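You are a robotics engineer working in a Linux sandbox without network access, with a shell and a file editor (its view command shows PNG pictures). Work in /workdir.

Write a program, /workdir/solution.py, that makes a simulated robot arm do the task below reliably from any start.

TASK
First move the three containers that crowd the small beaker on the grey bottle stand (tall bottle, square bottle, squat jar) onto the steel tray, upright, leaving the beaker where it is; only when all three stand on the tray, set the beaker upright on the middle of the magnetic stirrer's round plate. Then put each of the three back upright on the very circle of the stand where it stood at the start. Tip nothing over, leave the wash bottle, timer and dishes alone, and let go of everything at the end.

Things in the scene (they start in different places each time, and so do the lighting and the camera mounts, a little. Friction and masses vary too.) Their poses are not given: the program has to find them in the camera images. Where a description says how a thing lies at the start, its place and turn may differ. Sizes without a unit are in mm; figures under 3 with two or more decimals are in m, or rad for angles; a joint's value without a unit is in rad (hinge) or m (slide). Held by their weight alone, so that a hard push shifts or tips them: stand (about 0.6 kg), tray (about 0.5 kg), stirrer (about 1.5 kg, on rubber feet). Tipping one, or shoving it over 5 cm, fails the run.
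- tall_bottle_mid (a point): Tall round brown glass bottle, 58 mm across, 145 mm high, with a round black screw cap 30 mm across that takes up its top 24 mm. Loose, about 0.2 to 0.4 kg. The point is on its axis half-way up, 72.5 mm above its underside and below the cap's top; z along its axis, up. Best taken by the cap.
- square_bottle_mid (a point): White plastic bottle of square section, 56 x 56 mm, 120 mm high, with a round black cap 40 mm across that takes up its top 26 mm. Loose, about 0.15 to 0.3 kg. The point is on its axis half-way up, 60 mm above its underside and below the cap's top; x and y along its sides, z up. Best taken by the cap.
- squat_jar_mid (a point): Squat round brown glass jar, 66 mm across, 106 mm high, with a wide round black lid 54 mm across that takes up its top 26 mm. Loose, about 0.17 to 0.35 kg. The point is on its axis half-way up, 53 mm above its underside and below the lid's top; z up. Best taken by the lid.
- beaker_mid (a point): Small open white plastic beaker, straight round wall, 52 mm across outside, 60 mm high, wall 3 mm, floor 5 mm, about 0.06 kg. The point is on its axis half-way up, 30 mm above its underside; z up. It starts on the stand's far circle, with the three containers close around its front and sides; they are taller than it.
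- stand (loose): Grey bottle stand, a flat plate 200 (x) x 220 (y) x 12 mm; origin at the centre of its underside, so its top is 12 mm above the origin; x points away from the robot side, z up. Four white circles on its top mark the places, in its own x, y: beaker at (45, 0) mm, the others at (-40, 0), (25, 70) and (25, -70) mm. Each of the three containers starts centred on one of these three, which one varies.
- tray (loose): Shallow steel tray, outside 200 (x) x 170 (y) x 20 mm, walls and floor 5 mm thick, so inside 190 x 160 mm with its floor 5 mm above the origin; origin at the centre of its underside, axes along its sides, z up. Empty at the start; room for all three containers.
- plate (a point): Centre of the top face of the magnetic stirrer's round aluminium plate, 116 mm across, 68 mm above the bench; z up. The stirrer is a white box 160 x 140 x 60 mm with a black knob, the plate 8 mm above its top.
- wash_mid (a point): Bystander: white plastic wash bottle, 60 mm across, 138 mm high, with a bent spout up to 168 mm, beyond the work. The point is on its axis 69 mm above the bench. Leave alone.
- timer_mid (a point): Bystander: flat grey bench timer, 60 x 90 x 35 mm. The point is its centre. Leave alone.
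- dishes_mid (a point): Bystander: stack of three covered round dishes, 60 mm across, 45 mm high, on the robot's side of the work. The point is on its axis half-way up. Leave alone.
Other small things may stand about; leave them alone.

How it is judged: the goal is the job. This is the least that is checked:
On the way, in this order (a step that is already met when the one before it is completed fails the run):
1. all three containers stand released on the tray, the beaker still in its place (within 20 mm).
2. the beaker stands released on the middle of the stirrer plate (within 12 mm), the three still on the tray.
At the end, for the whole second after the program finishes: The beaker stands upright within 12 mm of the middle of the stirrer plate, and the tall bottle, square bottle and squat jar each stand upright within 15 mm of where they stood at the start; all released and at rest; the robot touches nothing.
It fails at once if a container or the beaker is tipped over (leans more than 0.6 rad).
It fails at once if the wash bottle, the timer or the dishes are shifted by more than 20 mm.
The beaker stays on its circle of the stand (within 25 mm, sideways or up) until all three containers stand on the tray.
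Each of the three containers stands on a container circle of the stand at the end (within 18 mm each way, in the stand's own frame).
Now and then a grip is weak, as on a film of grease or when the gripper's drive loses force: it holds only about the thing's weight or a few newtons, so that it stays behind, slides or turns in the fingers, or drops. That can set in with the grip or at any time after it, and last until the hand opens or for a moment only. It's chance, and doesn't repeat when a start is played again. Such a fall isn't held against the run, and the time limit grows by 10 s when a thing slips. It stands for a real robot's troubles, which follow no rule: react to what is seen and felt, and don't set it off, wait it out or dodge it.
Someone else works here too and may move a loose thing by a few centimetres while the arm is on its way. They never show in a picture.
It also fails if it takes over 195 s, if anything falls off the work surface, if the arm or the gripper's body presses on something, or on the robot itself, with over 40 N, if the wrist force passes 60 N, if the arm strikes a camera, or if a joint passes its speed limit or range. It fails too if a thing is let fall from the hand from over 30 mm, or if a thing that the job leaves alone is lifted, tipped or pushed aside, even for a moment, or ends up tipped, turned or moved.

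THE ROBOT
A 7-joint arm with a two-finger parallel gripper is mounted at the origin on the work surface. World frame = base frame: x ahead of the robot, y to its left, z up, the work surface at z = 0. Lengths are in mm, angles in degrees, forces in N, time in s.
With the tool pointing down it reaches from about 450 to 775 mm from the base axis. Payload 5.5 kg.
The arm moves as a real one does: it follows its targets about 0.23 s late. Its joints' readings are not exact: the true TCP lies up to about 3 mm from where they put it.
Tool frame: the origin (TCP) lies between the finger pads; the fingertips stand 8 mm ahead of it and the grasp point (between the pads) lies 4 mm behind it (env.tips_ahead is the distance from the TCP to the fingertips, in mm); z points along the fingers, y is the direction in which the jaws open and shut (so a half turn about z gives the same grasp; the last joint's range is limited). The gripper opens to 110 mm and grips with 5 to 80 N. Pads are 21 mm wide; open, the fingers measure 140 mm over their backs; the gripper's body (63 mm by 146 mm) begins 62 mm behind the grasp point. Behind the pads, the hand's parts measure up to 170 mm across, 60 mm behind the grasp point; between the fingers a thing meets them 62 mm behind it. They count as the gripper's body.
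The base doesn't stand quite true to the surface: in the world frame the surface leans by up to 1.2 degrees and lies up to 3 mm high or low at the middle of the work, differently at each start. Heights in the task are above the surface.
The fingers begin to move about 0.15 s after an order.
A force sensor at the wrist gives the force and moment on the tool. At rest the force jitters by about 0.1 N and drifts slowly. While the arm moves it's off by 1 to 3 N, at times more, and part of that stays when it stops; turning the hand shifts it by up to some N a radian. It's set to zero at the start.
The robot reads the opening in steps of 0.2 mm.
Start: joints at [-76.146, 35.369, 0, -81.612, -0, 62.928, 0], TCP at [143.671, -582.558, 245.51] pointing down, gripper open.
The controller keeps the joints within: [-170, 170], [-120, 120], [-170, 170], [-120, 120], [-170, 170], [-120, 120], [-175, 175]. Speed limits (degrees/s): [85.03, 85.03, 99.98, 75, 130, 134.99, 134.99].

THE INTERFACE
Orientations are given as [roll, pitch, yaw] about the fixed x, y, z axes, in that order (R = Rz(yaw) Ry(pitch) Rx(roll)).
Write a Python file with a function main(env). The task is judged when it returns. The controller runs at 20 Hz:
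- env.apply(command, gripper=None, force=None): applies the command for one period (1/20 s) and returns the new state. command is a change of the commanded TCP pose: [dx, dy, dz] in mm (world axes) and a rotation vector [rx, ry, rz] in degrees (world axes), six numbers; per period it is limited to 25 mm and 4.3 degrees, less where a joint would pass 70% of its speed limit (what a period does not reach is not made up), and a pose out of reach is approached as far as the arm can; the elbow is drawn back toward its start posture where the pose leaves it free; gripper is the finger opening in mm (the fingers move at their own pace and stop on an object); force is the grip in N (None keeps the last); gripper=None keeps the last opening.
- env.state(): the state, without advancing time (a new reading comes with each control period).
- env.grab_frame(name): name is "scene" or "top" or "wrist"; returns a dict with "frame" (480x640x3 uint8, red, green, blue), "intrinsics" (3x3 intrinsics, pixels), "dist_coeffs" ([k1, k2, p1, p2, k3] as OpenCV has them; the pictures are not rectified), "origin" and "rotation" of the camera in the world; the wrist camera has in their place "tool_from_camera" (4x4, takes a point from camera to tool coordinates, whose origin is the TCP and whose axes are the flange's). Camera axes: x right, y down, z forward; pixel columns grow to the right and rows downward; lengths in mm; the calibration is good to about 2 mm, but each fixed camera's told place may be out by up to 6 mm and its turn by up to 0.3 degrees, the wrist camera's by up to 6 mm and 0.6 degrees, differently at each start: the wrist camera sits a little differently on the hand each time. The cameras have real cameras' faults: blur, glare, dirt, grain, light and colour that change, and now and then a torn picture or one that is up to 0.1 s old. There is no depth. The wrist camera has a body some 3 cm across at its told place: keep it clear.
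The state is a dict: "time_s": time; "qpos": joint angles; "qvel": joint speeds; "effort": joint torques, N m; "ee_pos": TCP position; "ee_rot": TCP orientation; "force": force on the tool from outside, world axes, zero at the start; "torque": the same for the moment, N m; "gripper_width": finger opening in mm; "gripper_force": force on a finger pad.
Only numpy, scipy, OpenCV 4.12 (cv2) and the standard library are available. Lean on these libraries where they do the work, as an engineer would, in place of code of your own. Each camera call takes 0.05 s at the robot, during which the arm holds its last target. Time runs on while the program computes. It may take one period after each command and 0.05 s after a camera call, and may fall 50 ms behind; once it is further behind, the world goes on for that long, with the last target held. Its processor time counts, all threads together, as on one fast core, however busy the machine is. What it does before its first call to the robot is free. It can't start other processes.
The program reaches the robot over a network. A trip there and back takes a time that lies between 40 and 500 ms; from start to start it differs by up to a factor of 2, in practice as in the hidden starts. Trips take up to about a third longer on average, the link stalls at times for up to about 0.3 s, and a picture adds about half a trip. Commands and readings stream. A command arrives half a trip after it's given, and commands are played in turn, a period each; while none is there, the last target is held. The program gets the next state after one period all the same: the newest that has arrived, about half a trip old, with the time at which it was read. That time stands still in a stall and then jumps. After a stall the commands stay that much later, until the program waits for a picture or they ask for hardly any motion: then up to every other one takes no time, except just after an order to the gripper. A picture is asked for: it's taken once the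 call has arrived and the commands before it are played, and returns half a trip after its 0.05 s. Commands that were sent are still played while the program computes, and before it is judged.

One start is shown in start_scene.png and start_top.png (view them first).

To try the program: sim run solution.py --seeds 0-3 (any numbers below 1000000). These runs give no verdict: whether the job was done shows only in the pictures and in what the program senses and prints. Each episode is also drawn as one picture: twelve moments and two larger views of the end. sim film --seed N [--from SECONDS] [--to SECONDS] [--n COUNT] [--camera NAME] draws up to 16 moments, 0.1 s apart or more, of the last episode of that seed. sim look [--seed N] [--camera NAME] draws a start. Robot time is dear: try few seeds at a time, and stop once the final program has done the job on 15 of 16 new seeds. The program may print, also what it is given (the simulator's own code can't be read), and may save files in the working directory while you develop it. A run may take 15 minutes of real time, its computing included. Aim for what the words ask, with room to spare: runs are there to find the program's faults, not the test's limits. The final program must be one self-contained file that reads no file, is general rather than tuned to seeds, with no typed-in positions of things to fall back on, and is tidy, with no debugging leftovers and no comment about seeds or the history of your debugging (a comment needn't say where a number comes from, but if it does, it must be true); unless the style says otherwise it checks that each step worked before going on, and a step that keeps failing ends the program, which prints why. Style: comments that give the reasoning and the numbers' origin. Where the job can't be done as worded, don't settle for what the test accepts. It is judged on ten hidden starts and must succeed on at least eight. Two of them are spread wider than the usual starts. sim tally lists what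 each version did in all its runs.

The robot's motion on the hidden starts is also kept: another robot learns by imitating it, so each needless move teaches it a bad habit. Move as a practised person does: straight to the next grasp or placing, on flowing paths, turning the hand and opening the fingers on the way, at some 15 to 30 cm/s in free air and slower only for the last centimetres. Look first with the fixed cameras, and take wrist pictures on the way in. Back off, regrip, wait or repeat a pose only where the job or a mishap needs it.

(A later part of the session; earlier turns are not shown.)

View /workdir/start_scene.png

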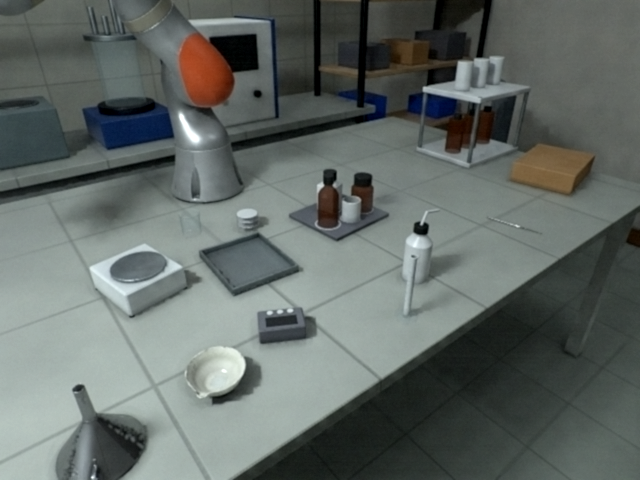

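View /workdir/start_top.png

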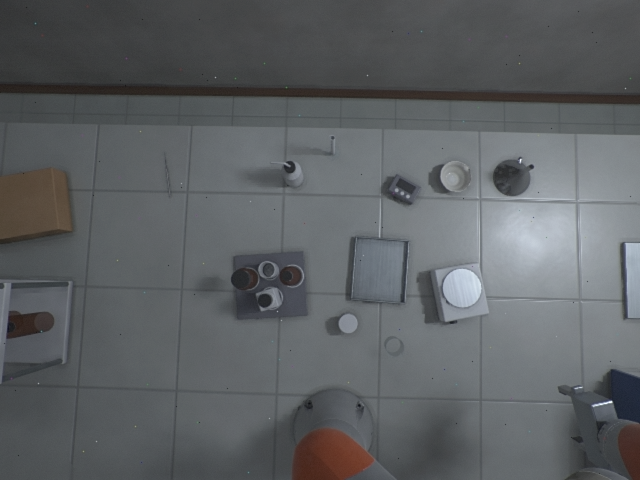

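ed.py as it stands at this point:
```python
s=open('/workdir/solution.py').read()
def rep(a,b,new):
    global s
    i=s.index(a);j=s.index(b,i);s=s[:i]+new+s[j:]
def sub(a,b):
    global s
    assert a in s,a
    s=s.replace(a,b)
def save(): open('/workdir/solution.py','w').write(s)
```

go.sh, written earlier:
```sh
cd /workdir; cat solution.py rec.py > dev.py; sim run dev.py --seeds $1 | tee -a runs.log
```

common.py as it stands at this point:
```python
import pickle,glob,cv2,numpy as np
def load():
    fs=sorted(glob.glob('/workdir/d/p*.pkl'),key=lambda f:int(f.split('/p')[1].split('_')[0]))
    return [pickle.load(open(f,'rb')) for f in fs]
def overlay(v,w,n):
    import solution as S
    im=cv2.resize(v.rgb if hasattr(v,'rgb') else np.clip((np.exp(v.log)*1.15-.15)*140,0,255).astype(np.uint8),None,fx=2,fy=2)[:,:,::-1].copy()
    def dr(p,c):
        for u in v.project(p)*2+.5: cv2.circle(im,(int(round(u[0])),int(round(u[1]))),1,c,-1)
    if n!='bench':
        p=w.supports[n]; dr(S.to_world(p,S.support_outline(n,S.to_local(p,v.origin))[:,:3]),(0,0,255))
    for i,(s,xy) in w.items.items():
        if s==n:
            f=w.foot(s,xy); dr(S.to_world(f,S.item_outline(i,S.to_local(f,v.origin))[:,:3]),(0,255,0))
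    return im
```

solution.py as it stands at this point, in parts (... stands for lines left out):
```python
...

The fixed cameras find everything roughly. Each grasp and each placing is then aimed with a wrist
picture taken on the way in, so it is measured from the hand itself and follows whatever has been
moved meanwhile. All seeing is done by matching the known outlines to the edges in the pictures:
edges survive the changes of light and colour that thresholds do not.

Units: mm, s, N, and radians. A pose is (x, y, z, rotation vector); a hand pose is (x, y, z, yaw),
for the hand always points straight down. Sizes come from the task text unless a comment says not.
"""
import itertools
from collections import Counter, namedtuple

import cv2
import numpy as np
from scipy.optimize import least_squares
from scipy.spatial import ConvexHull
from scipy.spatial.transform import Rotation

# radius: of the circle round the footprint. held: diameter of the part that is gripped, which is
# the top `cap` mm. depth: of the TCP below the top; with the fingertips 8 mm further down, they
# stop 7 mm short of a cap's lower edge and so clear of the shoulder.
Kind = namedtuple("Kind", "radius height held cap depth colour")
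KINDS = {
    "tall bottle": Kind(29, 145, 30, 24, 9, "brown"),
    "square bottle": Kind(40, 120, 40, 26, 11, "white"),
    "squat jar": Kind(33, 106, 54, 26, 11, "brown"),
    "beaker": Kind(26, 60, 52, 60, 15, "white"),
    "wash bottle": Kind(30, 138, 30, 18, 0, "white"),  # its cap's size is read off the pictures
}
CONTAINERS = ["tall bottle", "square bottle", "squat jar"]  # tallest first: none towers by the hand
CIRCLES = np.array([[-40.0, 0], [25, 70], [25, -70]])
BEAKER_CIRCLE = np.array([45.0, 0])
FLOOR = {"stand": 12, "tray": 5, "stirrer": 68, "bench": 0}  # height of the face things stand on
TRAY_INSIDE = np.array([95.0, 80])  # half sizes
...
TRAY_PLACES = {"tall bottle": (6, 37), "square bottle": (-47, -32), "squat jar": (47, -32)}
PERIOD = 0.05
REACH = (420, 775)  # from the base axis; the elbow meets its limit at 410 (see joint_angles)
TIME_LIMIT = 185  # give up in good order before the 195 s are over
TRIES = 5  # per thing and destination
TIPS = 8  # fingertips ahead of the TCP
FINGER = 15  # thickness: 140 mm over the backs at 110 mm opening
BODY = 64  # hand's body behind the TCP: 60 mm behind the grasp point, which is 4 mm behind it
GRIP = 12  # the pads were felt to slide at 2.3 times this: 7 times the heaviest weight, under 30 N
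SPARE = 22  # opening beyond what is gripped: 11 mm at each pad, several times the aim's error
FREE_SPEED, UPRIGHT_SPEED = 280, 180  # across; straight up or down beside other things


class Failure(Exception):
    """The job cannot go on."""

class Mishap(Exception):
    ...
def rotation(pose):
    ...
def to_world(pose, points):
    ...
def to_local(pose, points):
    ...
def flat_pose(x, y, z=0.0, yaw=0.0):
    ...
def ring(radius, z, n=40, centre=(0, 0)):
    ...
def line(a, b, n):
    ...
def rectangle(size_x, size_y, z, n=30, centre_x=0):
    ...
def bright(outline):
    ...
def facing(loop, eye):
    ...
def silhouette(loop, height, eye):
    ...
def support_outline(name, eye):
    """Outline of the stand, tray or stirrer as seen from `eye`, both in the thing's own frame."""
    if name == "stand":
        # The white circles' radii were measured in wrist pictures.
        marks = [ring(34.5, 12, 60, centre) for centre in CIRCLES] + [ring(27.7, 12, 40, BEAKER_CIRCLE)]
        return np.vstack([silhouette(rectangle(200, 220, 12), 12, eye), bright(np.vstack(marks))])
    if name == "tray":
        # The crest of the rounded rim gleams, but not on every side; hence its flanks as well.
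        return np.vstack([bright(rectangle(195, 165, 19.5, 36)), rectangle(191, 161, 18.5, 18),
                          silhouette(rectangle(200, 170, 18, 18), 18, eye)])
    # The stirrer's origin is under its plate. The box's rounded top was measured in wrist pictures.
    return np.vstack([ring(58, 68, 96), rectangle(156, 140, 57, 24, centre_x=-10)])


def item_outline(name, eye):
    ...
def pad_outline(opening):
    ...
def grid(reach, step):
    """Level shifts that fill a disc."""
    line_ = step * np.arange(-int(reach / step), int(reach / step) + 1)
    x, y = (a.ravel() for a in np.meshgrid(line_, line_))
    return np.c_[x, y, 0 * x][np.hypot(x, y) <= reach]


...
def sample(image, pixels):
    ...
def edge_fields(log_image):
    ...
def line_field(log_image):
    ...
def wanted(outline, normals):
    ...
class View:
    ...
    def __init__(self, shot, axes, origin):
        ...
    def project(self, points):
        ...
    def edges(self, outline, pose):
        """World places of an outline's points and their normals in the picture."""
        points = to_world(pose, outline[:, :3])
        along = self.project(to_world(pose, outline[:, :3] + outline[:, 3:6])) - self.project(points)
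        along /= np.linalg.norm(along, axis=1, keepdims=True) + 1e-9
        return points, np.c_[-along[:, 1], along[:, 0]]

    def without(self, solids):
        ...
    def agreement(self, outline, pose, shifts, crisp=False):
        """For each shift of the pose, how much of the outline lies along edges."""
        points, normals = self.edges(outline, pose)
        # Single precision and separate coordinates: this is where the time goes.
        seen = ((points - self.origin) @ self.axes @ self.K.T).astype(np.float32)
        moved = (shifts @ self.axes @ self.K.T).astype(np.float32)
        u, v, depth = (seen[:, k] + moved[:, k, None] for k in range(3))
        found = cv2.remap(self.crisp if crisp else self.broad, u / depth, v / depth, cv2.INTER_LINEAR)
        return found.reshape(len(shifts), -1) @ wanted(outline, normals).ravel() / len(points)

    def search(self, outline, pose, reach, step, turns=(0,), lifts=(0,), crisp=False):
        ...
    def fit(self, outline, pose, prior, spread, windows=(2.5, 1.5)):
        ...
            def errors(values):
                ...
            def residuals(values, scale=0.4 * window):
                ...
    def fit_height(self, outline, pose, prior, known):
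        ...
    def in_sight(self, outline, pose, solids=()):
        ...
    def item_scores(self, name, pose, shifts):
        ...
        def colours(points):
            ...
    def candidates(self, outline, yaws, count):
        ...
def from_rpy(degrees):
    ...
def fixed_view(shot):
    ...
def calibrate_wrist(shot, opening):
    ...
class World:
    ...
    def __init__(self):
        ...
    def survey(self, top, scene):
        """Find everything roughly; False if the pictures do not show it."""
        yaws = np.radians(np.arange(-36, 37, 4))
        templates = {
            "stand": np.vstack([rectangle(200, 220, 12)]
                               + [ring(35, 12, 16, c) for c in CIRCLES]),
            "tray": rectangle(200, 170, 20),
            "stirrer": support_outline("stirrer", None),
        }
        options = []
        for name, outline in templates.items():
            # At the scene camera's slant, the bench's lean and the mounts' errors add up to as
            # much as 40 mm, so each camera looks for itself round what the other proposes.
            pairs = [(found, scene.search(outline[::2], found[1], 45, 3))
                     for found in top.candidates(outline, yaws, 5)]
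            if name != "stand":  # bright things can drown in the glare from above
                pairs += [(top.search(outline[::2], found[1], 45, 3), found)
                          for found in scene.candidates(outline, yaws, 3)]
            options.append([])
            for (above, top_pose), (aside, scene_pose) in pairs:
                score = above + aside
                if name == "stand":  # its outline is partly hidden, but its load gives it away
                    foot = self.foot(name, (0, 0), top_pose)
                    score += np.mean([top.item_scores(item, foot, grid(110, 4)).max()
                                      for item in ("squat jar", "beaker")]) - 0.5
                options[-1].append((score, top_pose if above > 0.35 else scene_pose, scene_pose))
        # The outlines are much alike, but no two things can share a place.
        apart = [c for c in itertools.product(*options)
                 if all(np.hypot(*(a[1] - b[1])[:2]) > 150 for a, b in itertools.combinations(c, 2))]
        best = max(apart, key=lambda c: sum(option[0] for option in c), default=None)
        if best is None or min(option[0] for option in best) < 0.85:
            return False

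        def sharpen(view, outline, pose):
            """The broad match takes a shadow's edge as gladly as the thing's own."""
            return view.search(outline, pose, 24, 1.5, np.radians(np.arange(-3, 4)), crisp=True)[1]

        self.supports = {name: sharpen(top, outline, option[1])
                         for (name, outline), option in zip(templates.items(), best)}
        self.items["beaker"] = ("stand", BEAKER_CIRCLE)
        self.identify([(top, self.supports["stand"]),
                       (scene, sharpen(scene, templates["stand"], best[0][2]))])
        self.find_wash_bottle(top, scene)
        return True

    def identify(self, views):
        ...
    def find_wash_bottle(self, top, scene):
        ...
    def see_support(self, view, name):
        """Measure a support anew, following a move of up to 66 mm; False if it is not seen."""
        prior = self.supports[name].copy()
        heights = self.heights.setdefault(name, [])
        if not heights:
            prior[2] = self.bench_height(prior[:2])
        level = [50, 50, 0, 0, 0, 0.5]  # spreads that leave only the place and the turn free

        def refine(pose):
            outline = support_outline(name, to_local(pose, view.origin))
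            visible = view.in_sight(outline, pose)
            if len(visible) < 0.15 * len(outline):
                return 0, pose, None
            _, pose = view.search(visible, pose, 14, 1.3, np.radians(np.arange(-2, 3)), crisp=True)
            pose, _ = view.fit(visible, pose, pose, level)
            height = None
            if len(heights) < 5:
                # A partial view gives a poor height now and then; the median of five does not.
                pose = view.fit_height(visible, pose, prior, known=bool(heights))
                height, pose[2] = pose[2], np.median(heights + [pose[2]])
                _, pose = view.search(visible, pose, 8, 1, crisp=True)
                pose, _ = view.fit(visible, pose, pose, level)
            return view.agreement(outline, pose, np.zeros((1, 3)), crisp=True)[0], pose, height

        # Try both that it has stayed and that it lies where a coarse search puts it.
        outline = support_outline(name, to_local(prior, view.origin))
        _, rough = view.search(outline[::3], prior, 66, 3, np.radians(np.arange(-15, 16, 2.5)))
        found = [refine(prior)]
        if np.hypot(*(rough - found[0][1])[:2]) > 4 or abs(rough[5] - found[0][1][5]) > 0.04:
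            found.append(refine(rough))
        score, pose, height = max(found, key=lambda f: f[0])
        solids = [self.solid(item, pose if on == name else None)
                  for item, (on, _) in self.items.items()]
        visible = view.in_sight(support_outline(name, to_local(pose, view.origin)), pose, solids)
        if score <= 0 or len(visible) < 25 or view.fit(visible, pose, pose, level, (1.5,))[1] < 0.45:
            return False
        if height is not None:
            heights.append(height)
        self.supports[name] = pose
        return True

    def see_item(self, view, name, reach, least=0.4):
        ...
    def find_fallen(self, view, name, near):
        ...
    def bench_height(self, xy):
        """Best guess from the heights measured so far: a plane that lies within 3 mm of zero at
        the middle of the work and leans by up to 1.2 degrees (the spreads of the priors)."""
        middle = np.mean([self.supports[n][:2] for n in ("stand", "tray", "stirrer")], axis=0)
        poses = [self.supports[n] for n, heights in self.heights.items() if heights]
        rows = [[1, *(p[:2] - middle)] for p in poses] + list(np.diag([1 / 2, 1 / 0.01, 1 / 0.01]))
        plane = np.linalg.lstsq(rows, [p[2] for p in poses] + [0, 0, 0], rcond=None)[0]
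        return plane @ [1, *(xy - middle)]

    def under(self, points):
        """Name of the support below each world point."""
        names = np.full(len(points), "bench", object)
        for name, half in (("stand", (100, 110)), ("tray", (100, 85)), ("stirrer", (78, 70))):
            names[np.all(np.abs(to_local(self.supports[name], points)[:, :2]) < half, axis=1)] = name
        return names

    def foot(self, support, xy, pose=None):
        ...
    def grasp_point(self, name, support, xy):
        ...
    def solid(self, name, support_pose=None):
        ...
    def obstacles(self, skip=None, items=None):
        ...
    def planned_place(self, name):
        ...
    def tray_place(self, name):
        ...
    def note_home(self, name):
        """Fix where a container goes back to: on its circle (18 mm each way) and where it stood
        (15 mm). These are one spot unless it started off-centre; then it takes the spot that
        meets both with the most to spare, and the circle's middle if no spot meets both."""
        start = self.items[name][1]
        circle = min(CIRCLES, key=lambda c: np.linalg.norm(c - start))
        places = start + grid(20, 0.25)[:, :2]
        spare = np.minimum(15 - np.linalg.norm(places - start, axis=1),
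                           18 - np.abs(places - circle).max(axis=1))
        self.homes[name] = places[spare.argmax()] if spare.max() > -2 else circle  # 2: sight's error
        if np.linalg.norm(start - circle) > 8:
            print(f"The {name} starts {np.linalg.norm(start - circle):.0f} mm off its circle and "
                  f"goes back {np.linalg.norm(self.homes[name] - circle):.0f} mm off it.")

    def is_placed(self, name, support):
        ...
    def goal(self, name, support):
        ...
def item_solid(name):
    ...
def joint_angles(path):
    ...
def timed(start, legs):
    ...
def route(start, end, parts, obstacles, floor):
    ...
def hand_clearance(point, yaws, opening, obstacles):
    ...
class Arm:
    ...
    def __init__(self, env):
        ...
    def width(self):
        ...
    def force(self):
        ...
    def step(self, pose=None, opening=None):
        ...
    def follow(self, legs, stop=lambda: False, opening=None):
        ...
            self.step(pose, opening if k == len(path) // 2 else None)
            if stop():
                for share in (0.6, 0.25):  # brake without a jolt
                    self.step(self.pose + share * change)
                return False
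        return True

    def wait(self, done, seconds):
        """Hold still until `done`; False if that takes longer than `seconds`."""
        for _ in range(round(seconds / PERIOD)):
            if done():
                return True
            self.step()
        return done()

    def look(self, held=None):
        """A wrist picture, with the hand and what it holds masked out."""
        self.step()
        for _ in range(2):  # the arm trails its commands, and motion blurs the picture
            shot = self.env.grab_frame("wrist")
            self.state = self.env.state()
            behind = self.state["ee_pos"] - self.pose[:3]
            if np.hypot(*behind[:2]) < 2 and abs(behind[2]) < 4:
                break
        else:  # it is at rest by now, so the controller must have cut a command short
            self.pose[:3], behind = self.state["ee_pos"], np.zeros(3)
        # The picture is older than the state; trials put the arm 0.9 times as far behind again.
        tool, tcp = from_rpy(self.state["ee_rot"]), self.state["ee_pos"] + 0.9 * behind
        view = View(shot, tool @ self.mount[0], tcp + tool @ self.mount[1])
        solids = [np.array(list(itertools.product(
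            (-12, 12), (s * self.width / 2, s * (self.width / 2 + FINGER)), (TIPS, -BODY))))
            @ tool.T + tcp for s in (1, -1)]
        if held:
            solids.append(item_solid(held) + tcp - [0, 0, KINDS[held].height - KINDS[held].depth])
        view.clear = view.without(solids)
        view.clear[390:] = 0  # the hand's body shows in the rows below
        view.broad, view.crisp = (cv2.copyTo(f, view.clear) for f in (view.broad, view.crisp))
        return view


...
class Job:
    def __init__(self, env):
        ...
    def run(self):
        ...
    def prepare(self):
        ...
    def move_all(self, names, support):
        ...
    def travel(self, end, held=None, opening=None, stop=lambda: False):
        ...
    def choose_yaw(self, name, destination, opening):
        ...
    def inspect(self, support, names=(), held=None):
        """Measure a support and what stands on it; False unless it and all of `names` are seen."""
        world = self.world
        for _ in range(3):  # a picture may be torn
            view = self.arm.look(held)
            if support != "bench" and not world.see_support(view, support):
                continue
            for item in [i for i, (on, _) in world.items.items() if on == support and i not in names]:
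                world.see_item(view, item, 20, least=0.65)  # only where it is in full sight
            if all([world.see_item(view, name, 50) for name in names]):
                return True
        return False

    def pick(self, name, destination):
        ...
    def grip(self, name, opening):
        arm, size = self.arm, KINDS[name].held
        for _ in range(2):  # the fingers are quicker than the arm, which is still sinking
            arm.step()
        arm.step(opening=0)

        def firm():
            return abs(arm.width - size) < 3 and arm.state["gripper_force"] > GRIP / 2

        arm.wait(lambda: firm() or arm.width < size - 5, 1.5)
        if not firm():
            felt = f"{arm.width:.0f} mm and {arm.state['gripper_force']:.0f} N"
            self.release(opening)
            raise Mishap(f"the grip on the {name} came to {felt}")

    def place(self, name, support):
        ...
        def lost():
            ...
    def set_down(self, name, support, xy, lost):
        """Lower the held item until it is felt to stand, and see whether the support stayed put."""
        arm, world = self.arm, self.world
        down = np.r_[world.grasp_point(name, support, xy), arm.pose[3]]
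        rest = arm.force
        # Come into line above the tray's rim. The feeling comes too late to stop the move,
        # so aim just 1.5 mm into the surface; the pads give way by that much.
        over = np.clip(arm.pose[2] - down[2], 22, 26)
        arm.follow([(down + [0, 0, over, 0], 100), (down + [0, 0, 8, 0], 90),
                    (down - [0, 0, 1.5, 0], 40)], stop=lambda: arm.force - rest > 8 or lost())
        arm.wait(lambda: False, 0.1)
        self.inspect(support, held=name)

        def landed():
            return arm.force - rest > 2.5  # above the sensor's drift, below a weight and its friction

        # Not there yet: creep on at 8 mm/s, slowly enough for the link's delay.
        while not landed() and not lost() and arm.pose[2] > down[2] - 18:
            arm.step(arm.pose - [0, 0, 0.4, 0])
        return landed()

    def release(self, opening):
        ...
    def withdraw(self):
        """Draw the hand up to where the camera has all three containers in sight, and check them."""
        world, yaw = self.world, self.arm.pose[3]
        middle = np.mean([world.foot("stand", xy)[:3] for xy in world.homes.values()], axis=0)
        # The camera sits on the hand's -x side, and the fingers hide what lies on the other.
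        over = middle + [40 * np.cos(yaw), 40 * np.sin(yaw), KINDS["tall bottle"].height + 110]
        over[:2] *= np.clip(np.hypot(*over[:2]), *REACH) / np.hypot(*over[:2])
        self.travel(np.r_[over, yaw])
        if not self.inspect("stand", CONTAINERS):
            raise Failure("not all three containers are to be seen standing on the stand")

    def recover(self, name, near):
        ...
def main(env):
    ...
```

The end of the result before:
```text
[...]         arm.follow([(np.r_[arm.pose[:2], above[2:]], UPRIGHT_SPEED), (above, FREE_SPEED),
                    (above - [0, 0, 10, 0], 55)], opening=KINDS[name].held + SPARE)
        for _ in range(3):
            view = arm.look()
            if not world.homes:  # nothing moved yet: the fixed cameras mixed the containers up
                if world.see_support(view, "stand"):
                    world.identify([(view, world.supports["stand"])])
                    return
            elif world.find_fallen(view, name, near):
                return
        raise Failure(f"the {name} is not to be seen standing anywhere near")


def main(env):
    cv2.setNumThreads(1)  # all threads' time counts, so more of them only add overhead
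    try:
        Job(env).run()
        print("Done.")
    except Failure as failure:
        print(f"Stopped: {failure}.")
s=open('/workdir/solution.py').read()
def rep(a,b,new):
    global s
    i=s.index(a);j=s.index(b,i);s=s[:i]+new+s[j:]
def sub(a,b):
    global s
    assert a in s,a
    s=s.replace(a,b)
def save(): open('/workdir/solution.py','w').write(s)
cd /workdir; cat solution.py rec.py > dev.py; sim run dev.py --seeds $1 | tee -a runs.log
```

```bash
cd /workdir && grep -n "off its circle\|^seed\|Done\|Stopped" runs.log | tail -50; sim tally; cat rec.py | head -60; ls d pics | head -80
```

```text
67:    The tall bottle starts 32 mm off its circle and goes back 18 mm off it.
68:    The square bottle starts 22 mm off its circle and goes back 15 mm off it.
69:    Done.
71:seed 8: ran (70.52 s, 3.23 s of it while the program computed)
74:    Done.
76:seed 5 drawn, picture: /workdir/pics/film_29_5.png
77:seed 6 drawn, picture: /workdir/pics/film_29_6.png
78:seed 7 drawn, picture: /workdir/pics/film_29_7.png
79:seed 8 drawn, picture: /workdir/pics/film_29_8.png
81:seed 9: ran (83.08 s, 3.22 s of it while the program computed)
84:    The square bottle starts 17 mm off its circle and goes back 12 mm off it.
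85:    Done.
87:seed 10: ran (87.79 s, 3.13 s of it while the program computed)
90:    Done.
92:seed 11: ran (77.04 s, 3.1 s of it while the program computed)
95:    Done.
97:seed 12: ran (82.1 s, 3.19 s of it while the program computed)
100:    Done.
102:seed 13: ran (81.62 s, 3.1 s of it while the program computed)
105:    Done.
107:seed 14: ran (82.7 s, 3.04 s of it while the program computed)
110:    The squat jar starts 11 mm off its circle and goes back 8 mm off it.
111:    Done.
113:seed 15: ran (72.93 s, 3.27 s of it while the program computed)
116:    The squat jar starts 8 mm off its circle and goes back 7 mm off it.
117:    Done.
119:seed 16: ran (80.08 s, 3.09 s of it while the program computed)
122:    The square bottle starts 27 mm off its circle and goes back 15 mm off it.
123:    Done.
125:seed 9 drawn, picture: /workdir/pics/film_37_9.png
126:seed 10 drawn, picture: /workdir/pics/film_37_10.png
127:seed 11 drawn, picture: /workdir/pics/film_37_11.png
128:seed 12 drawn, picture: /workdir/pics/film_37_12.png
129:seed 13 drawn, picture: /workdir/pics/film_37_13.png
130:seed 14 drawn, picture: /workdir/pics/film_37_14.png
131:seed 15 drawn, picture: /workdir/pics/film_37_15.png
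132:seed 16 drawn, picture: /workdir/pics/film_37_16.png
134:seed 5: ran (46.17 s, 2.48 s of it while the program computed)
137:    The squat jar starts 10 mm off its circle and goes back 8 mm off it.
140:    Stopped: the squat jar is not to be seen standing anywhere near.
142:seed 6: ran (40.2 s, 2.27 s of it while the program computed)
149:    Stopped: the tray is not to be seen.
151:seed 12: ran (37.04 s, 1.87 s of it while the program computed)
155:    Stopped: the squat jar is not to be seen standing anywhere near.
157:seed 5 drawn, picture: /workdir/pics/film_40_5.png
158:seed 6 drawn, picture: /workdir/pics/film_40_6.png
159:seed 12 drawn, picture: /workdir/pics/film_40_12.png
161:seed 6: ran (87.86 s, 3.72 s of it while the program computed)
172:    Done.
174:seed 6 drawn, picture: /workdir/pics/film_41_6.png
version 1, probe.py: 16 runs, on seeds 0-15; peak wrist force 0 N, highest fall 0 mm, largest shift of a thing to be left alone 0 mm
version 2, ex.py: 3 runs, on seeds 3,7,9; peak wrist force 2 N, highest fall 0 mm, largest shift of a thing to be left alone 0 mm
version 3, dev.py: 2 runs, on seeds 0-1; peak wrist force 48 N, highest fall 0 mm, largest shift of a thing to be left alone 3 mm
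version 4, dev.py: 4 runs, on seeds 1-4; peak wrist force 29 N, highest fall 0 mm, largest shift of a thing to be left alone 791 mm
version 5, dev.py: 4 runs, on seeds 5-8; peak wrist force 30 N, highest fall 0 mm, largest shift of a thing to be left alone 14 mm
version 6, dev.py: 8 runs, on seeds 9-16; peak wrist force 29 N, highest fall 0 mm, largest shift of a thing to be left alone 12 mm
version 7, devi.py: 3 runs, on seeds 5-6,12; peak wrist force 26 N, highest fall 77 mm, largest shift of a thing to be left alone 677 mm
version 8, devi.py: 1 runs, on seeds 6; peak wrist force 24 N, highest fall 27 mm, largest shift of a thing to be left alone 0 mm
The program as it stands hasn't run.

# ---- development recorder
import pickle as _pk, traceback as _tb, copy as _cp
class _Env:
    def __init__(s,e): s.e=e; s.log=[]; s.shots=[]; s.ev=[]
    def state(s): return s.e.state()
    def apply(s,c,gripper=None,force=None):
        r=s.e.apply(c,gripper=gripper,force=force); s.log.append((list(c),gripper,r)); return r
    def grab_frame(s,n):
        f=s.e.grab_frame(n); s.shots.append([n,f,s.e.state(),len(s.log)]); return f
_main=main
def main(env):
    E=_Env(env)
    def wrap(cls,n):
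        o=getattr(cls,n)
        def f(self,*a,**k):
            pre=_cp.deepcopy(self.world.__dict__) if n=='inspect' else None
            i0=len(E.log); s0=len(E.shots)
            try:
                r=None; r=o(self,*a,**k); return r
            finally:
                E.ev.append(dict(n=n,a=[x for x in a if not callable(x)],k={q:x for q,x in k.items() if not callable(x)},r=r,i0=i0,i1=len(E.log),s0=s0,s1=len(E.shots),t=env.state()['time_s'],pre=pre,post=_cp.deepcopy(self.world.__dict__),pose=self.arm.pose.copy(),mount=self.arm.mount))
        setattr(cls,n,f)
    for n in('inspect','pick','place','set_down','recover','prepare'): wrap(Job,n)
    try: _main(E)
    except Exception: print(_tb.format_exc())
    o=[x for x in E.shots if x[0]=='top'][0][1]['origin']; tag='%d_%d_%d'%tuple(o)
    print('rec',tag)
    _pk.dump((E.log,E.shots,E.ev),open('/workdir/d/r%s.pkl'%tag,'wb'))
d:
e432.pkl
e446.pkl
e473.pkl
p0_885.pkl
p10_5632.pkl
p11_5638.pkl
p12_5635.pkl
p13_5641.pkl
p14_7460.pkl
p15_7463.pkl
p1_887.pkl
p2_1926.pkl
p3_1934.pkl
p4_1925.pkl
p5_1927.pkl
p6_3810.pkl
p7_3813.pkl
p8_3806.pkl
p9_3804.pkl
r501_5_1229.pkl

pics:
film_19_3.png
film_19_7.png
film_19_9.png
film_21_0.png
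film_21_1.png
film_25_1.png
film_25_2.png
film_25_3.png
film_25_4.png
film_29_5.png
film_29_6.png
film_29_7.png
film_29_8.png
film_37_10.png
film_37_11.png
film_37_12.png
film_37_13.png
film_37_14.png
film_37_15.png
film_37_16.png
film_37_9.png
film_40_12.png
film_40_5.png
film_40_6.png
film_41_6.png
```

```bash
cd /workdir && sim look --seed 7 --camera top; sed -n 55,70p runs.log
```

```text
picture: /workdir/pics/look_1.png
  printed:
    The squat jar starts 10 mm off its circle and goes back 8 mm off it.
    Done.
    rec 456_14_1223
seed 6: ran (69.56 s, 3.35 s of it while the program computed)
  peaks (forces smoothed over 0.04 s; joint_speed as a share of its limit): {'wrist_N': 24.62, 'joint_speed': 0.44}
  printed:
    Done.
    rec 501_5_1229
seed 7: ran (77.75 s, 3.39 s of it while the program computed)
  peaks (forces smoothed over 0.04 s; joint_speed as a share of its limit): {'wrist_N': 29.67, 'joint_speed': 0.52}
  printed:
    The tall bottle starts 32 mm off its circle and goes back 18 mm off it.
    The square bottle starts 22 mm off its circle and goes back 15 mm off it.
    Done.
    rec 431_-5_1216
```

```bash
cd /workdir && python3 -c "
import cv2
a=cv2.imread('pics/look_1.png');print(a.shape)"; sim look --seed 7 --camera scene
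```

View /workdir/pics/look_1.png

```text
(480, 640, 3)
picture: /workdir/pics/look_2.png
```

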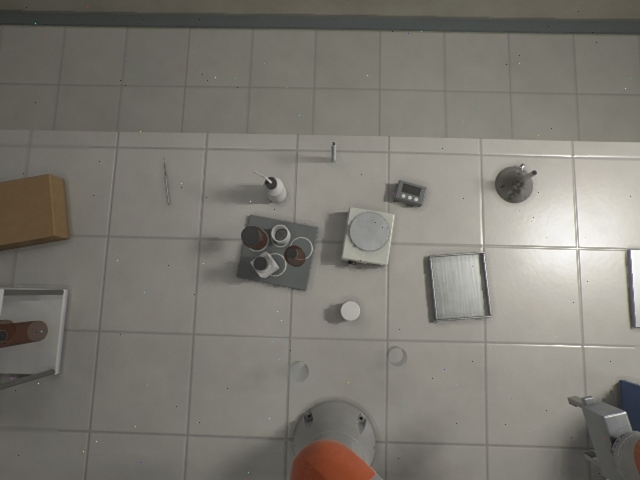

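```bash
cd /workdir && cp solution.py prev.py && python3 - <<'E'
from ed import *
import ed
sub('''for the hand always points straight down. Sizes come from the task text unless a comment says not.
''','''for the hand always points straight down. Sizes come from the task text unless a comment says
otherwise. Filter widths and score thresholds were chosen on pictures from trial runs; speeds and
margins are design choices.
''')
sub('''# the top `cap` mm. depth: of the TCP below the top; with the fingertips 8 mm further down, they
# stop 7 mm short of a cap's lower edge and so clear of the shoulder.''',
'''# the top `cap` mm. depth: of the TCP below the top; the fingertips, 8 mm further down, stop 7 mm
# short of a container's shoulder, and on the beaker nearly the whole pad lies on the wall.''')
sub('''GRIP = 12  # the pads were felt to slide at 2.3 times this: 7 times the heaviest weight, under 30 N
''','''# In trials the pads slid under a load of 2.3 times the grip. At 12 N they thus hold 7 times the
# heaviest weight (4 N), yet give way below 30 N if a thing is set down too hard.
GRIP = 12
''')
sub('''        marks = [ring(34.5, 12, 60, centre) for centre in CIRCLES] + [ring(27.7, 12, 40, BEAKER_CIRCLE)]
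''','''        marks = [ring(34.5, 12, 60, centre) for centre in CIRCLES]
        marks.append(ring(27.7, 12, 40, BEAKER_CIRCLE))
''')
sub('''        # The crest of the rounded rim gleams, but not on every side; hence its flanks as well.
''','''        # The crest of the rounded rim gleams, but not on every side; hence its flanks as well.
        # Their places on the rim were measured in wrist pictures.
''')
sub('''    line_ = step * np.arange(-int(reach / step), int(reach / step) + 1)
    x, y = (a.ravel() for a in np.meshgrid(line_, line_))''','''    ticks = step * np.arange(-int(reach / step), int(reach / step) + 1)
    x, y = (a.ravel() for a in np.meshgrid(ticks, ticks))''')
sub('''        along = self.project(to_world(pose, outline[:, :3] + outline[:, 3:6])) - self.project(points)
''','''        ahead = to_world(pose, outline[:, :3] + outline[:, 3:6])
        along = self.project(ahead) - self.project(points)
''')
sub('''        found = cv2.remap(self.crisp if crisp else self.broad, u / depth, v / depth, cv2.INTER_LINEAR)
''','''        field = self.crisp if crisp else self.broad
        found = cv2.remap(field, u / depth, v / depth, cv2.INTER_LINEAR)
''')
sub('''        apart = [c for c in itertools.product(*options)
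                 if all(np.hypot(*(a[1] - b[1])[:2]) > 150 for a, b in itertools.combinations(c, 2))]
''','''        apart = [c for c in itertools.product(*options)
                 if pdist([option[1][:2] for option in c]).min() > 150]
''')
sub('''from scipy.spatial import ConvexHull
''','''from scipy.spatial import ConvexHull
from scipy.spatial.distance import pdist
''')
sub('''        if score <= 0 or len(visible) < 25 or view.fit(visible, pose, pose, level, (1.5,))[1] < 0.45:
            return False
''','''        if score <= 0 or len(visible) < 25:
            return False
        if view.fit(visible, pose, pose, level, (1.5,))[1] < 0.45:  # too little of it on edges
            return False
''')
sub('''        """Best guess from the heights measured so far: a plane that lies within 3 mm of zero at
        the middle of the work and leans by up to 1.2 degrees (the spreads of the priors)."""''',
'''        """Height of a plane fitted to the supports measured so far. The bench lies within 3 mm of
        zero at the middle of the work and leans by up to 0.02, hence priors of 2 mm and 0.01."""''')
sub('''            names[np.all(np.abs(to_local(self.supports[name], points)[:, :2]) < half, axis=1)] = name
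''','''            local = to_local(self.supports[name], points)[:, :2]
            names[np.all(np.abs(local) < half, axis=1)] = name
''')
sub('''        self.homes[name] = places[spare.argmax()] if spare.max() > -2 else circle  # 2: sight's error
''','''        # A miss by less than 2 mm may be no more than the camera's error.
        self.homes[name] = places[spare.argmax()] if spare.max() > -2 else circle
''')
sub('''            for item in [i for i, (on, _) in world.items.items() if on == support and i not in names]:
                world.see_item(view, item, 20, least=0.65)  # only where it is in full sight
            if all([world.see_item(view, name, 50) for name in names]):
''','''            for item, (on, _) in list(world.items.items()):
                if on == support and item not in names:
                    world.see_item(view, item, 20, least=0.65)  # only where it is in full sight
            if all([world.see_item(view, name, 50) for name in names]):
''')
sub('''        arm.wait(lambda: False, 0.1)
        self.inspect''','''        arm.settle()
        self.inspect''')
sub('''        for _ in range(2):  # the fingers are quicker than the arm, which is still sinking
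            arm.step()
''','''        arm.settle()  # the fingers are quicker than the arm, which is still sinking
''')
sub('''    def wait(self, done, seconds):''','''    def settle(self):
        """Hold still for 0.1 s, in which the arm makes up some of its 0.23 s of lag."""
        for _ in range(2):
            self.step()

    def wait(self, done, seconds):''')
sub('''            return arm.force - rest > 2.5  # above the sensor's drift, below a weight and its friction
''','''            return arm.force - rest > 2.5  # well above the sensor's jitter and drift at rest
''')
sub('''"""Draw the hand up to where the camera has all three containers in sight, and check them."""''',
'''"""Draw the hand up to where the camera sees all three containers, and check them."""''')
sub('''view.clear[390:] = 0  # the hand's body shows in the rows below''','''view.clear[390:] = 0  # in the pictures, the hand's body shows in the rows below''')
ed.save()
E
awk 'length>100{print FILENAME": "FNR": "length}' solution.py; python3 -c "import solution"; python3 -m pyflakes solution.py 2>&1 | head; diff prev.py solution.py | wc -l
```

```text
103
```

```bash
cd /workdir && sim run solution.py --seeds 100-103 | tee -a final.log
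```

```text
seed 100: ran (66.65 s, 2.91 s of it while the program computed)
  peaks (forces smoothed over 0.04 s; joint_speed as a share of its limit): {'wrist_N': 25.19, 'joint_speed': 0.59}
  printed:
    The square bottle starts 18 mm off its circle and goes back 11 mm off it.
    Done.
seed 101: ran (74.93 s, 2.77 s of it while the program computed)
  peaks (forces smoothed over 0.04 s; joint_speed as a share of its limit): {'wrist_N': 24.92, 'joint_speed': 0.51}
  printed:
    Done.
seed 102: ran (104.93 s, 3.98 s of it while the program computed)
  peaks (forces smoothed over 0.04 s; joint_speed as a share of its limit): {'wrist_N': 27.83, 'joint_speed': 0.52}; upsets: ['tray was moved 26 mm at 9.4 s']
  printed:
    Stopped: out of tries or time bringing the squat jar to the stand.
seed 103: ran (72.06 s, 2.84 s of it while the program computed)
  peaks (forces smoothed over 0.04 s; joint_speed as a share of its limit): {'wrist_N': 29.14, 'joint_speed': 0.51}; upsets: ['tray was moved 18 mm at 4.0 s']
  printed:
    The tall bottle starts 11 mm off its circle and goes back 7 mm off it.
    Done.
seed 100 drawn, picture: /workdir/pics/film_45_100.png
seed 101 drawn, picture: /workdir/pics/film_45_101.png
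seed 102 drawn, picture: /workdir/pics/film_45_102.png
seed 103 drawn, picture: /workdir/pics/film_45_103.png
4 run
```

View /workdir/pics/film_45_102.png

```bash
cd /workdir && bash go.sh 102; cat su.py an.py
```

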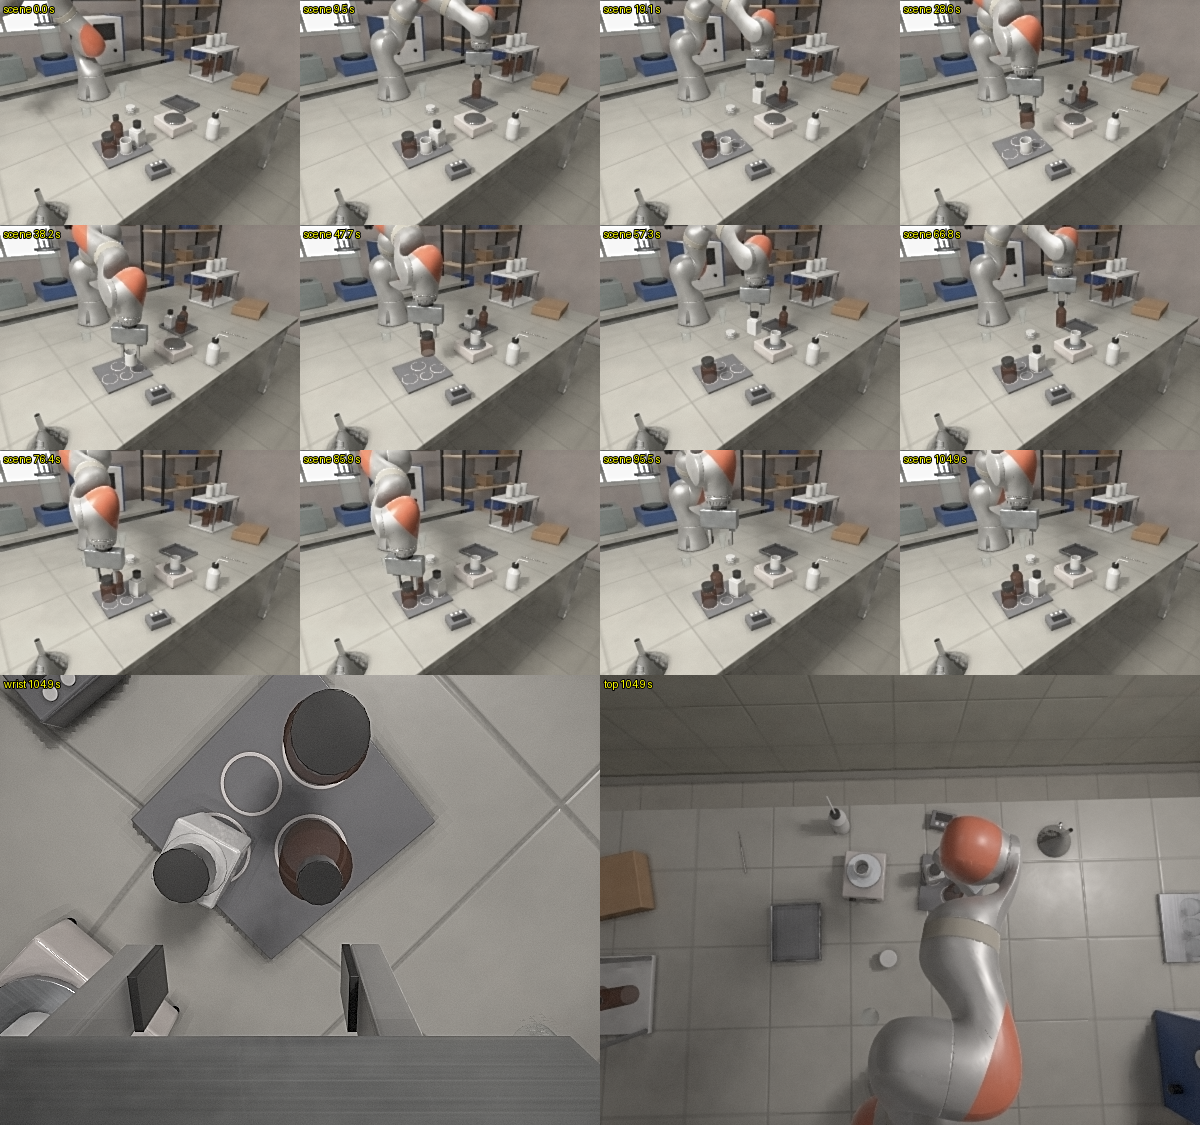

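```text
seed 102: ran (105.05 s, 4.29 s of it while the program computed)
  peaks (forces smoothed over 0.04 s; joint_speed as a share of its limit): {'wrist_N': 27.68, 'joint_speed': 0.52}; upsets: ['tray was moved 26 mm at 9.4 s']
  printed:
    Stopped: out of tries or time bringing the squat jar to the stand.
    rec 455_-8_1245
seed 102 drawn, picture: /workdir/pics/film_46_102.png
1 run
from an import *
import re
txt=open('runs.log').read()
for tag in sys.argv[1:]:
    log,shots,ev=get(tag);T=np.array([r['time_s'] for _,_,r in log])
    blk=[b for b in re.split(r'(?m)^(?=seed \d+: )',txt) if 'rec '+tag in b][-1]
    print('==',tag,blk.split('\n')[0][:25],re.findall(r"upsets.*",blk), 'Done' in blk)
    for m in re.finditer(r"(\w+) was moved (\d+) mm at ([\d.]+) s",blk):
        r=log[np.abs(T-float(m[3])).argmin()][2];p=ev[0]['post']['supports'].get(m[1],np.zeros(3))
        print('  upset at',r['ee_pos']-p[:3],np.linalg.norm(r['ee_pos']-p[:3]).round())
    if "heights" not in ev[0]["post"]: continue
    c=[];lag=[]
    for k,e in enumerate(ev):
        if e['n']=='set_down':
            w=world_of([x for x in ev[:k] if x['n']=='inspect'][-2]['post']);g=w.grasp_point(*e['a']);f0=log[e['i0']][2]['force'][2]
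            L=[r for _,_,r in log[e['i0']:e['i1']+1]];j=[i for i,r in enumerate(L) if r['force'][2]-f0>4]
            c.append('%.1f..%.1f'%(L[j[0]]['ee_pos'][2]-g[2],L[j[0]-1]['ee_pos'][2]-g[2]) if j else 'none')
        if e['n']=='inspect': s=shots[e['s0']][2];d=s['ee_pos']-e['pose'][:3];lag.append('%.1f/%.1f%s'%(np.hypot(*d[:2]),d[2],'*'*(e['s1']-e['s0']-1)))
    print('  contact',*c);print('  lag',*lag)
    print('  yaws',[int(np.degrees(e['pose'][3])) for e in ev if e['n']=='pick'],'widths',[log[e['i1']-1][2]['gripper_width'] for e in ev if e['n']=='pick'],'rtt',np.median([s[2]['time_s']-log[s[3]-1][2]['time_s'] for s in shots if s[3]]).round(2))
    w=ev[-1]['post'];print('  final-home',*[w['items'][n][1]-w['homes'][n] for n in w['homes'] if n in w['items']],w['items'].get('beaker'))
import sys,copy
from common import *
from solution import *
import solution as S
np.set_printoptions(precision=1,suppress=True,linewidth=220)
class E:
    def state(s): return s.s
    def apply(s,*a,**k): return s.s
    def grab_frame(s,n): return s.f
def view_of(shot,mount,held,pose=None):
    env=E();env.s,env.f=shot[2],shot[1];arm=Arm(env);arm.mount=mount;arm.pose=arm.pose if pose is None else pose;return arm.look(held)
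def world_of(d):
    w=World();w.__dict__.update(copy.deepcopy(d));return w
def get(tag): return pickle.load(open(glob.glob(f'/workdir/d/r{tag}*.pkl')[0],'rb'))
if __name__=='__main__':
    log,shots,ev=get(sys.argv[1]);ims=[]
    for e in ev:
        if e['n']=='inspect':
            w=world_of(e['post']);n=e['a'][0];p=w.supports[n];s=shots[e['s1']-1]
            print('%.1f'%e['t'],e['a'],e['k'],e['r'],e['s1']-e['s0'],p[:3],np.degrees(p[3:]),'lag',s[2]['ee_pos']-e['pose'][:3],'yaw%.0f'%np.degrees(e['pose'][3]),*[(k[:4],v[1].round(1).tolist()) for k,v in w.items.items() if v[0]==n])
            ims.append(cv2.resize(overlay(view_of(s,e['mount'],e['k'].get('held'),e['pose']),w,n)[:800,140:1140],(500,400),interpolation=cv2.INTER_AREA))
        if e['n']=='set_down' and len(sys.argv)>2:
            w=world_of(e['post']);g=w.grasp_point(*e['a'])
            print('   ',' '.join('%.1f:%.0f'%(r['ee_pos'][2]-g[2],r['force'][2]) for c,_,r in log[max(e['i0'],e['i1']-22):e['i1']+8]))
    while len(ims)%4: ims.append(ims[0]*0)
    cv2.imwrite('a.png',np.vstack([np.hstack(ims[i:i+4]) for i in range(0,len(ims),4)]))
```

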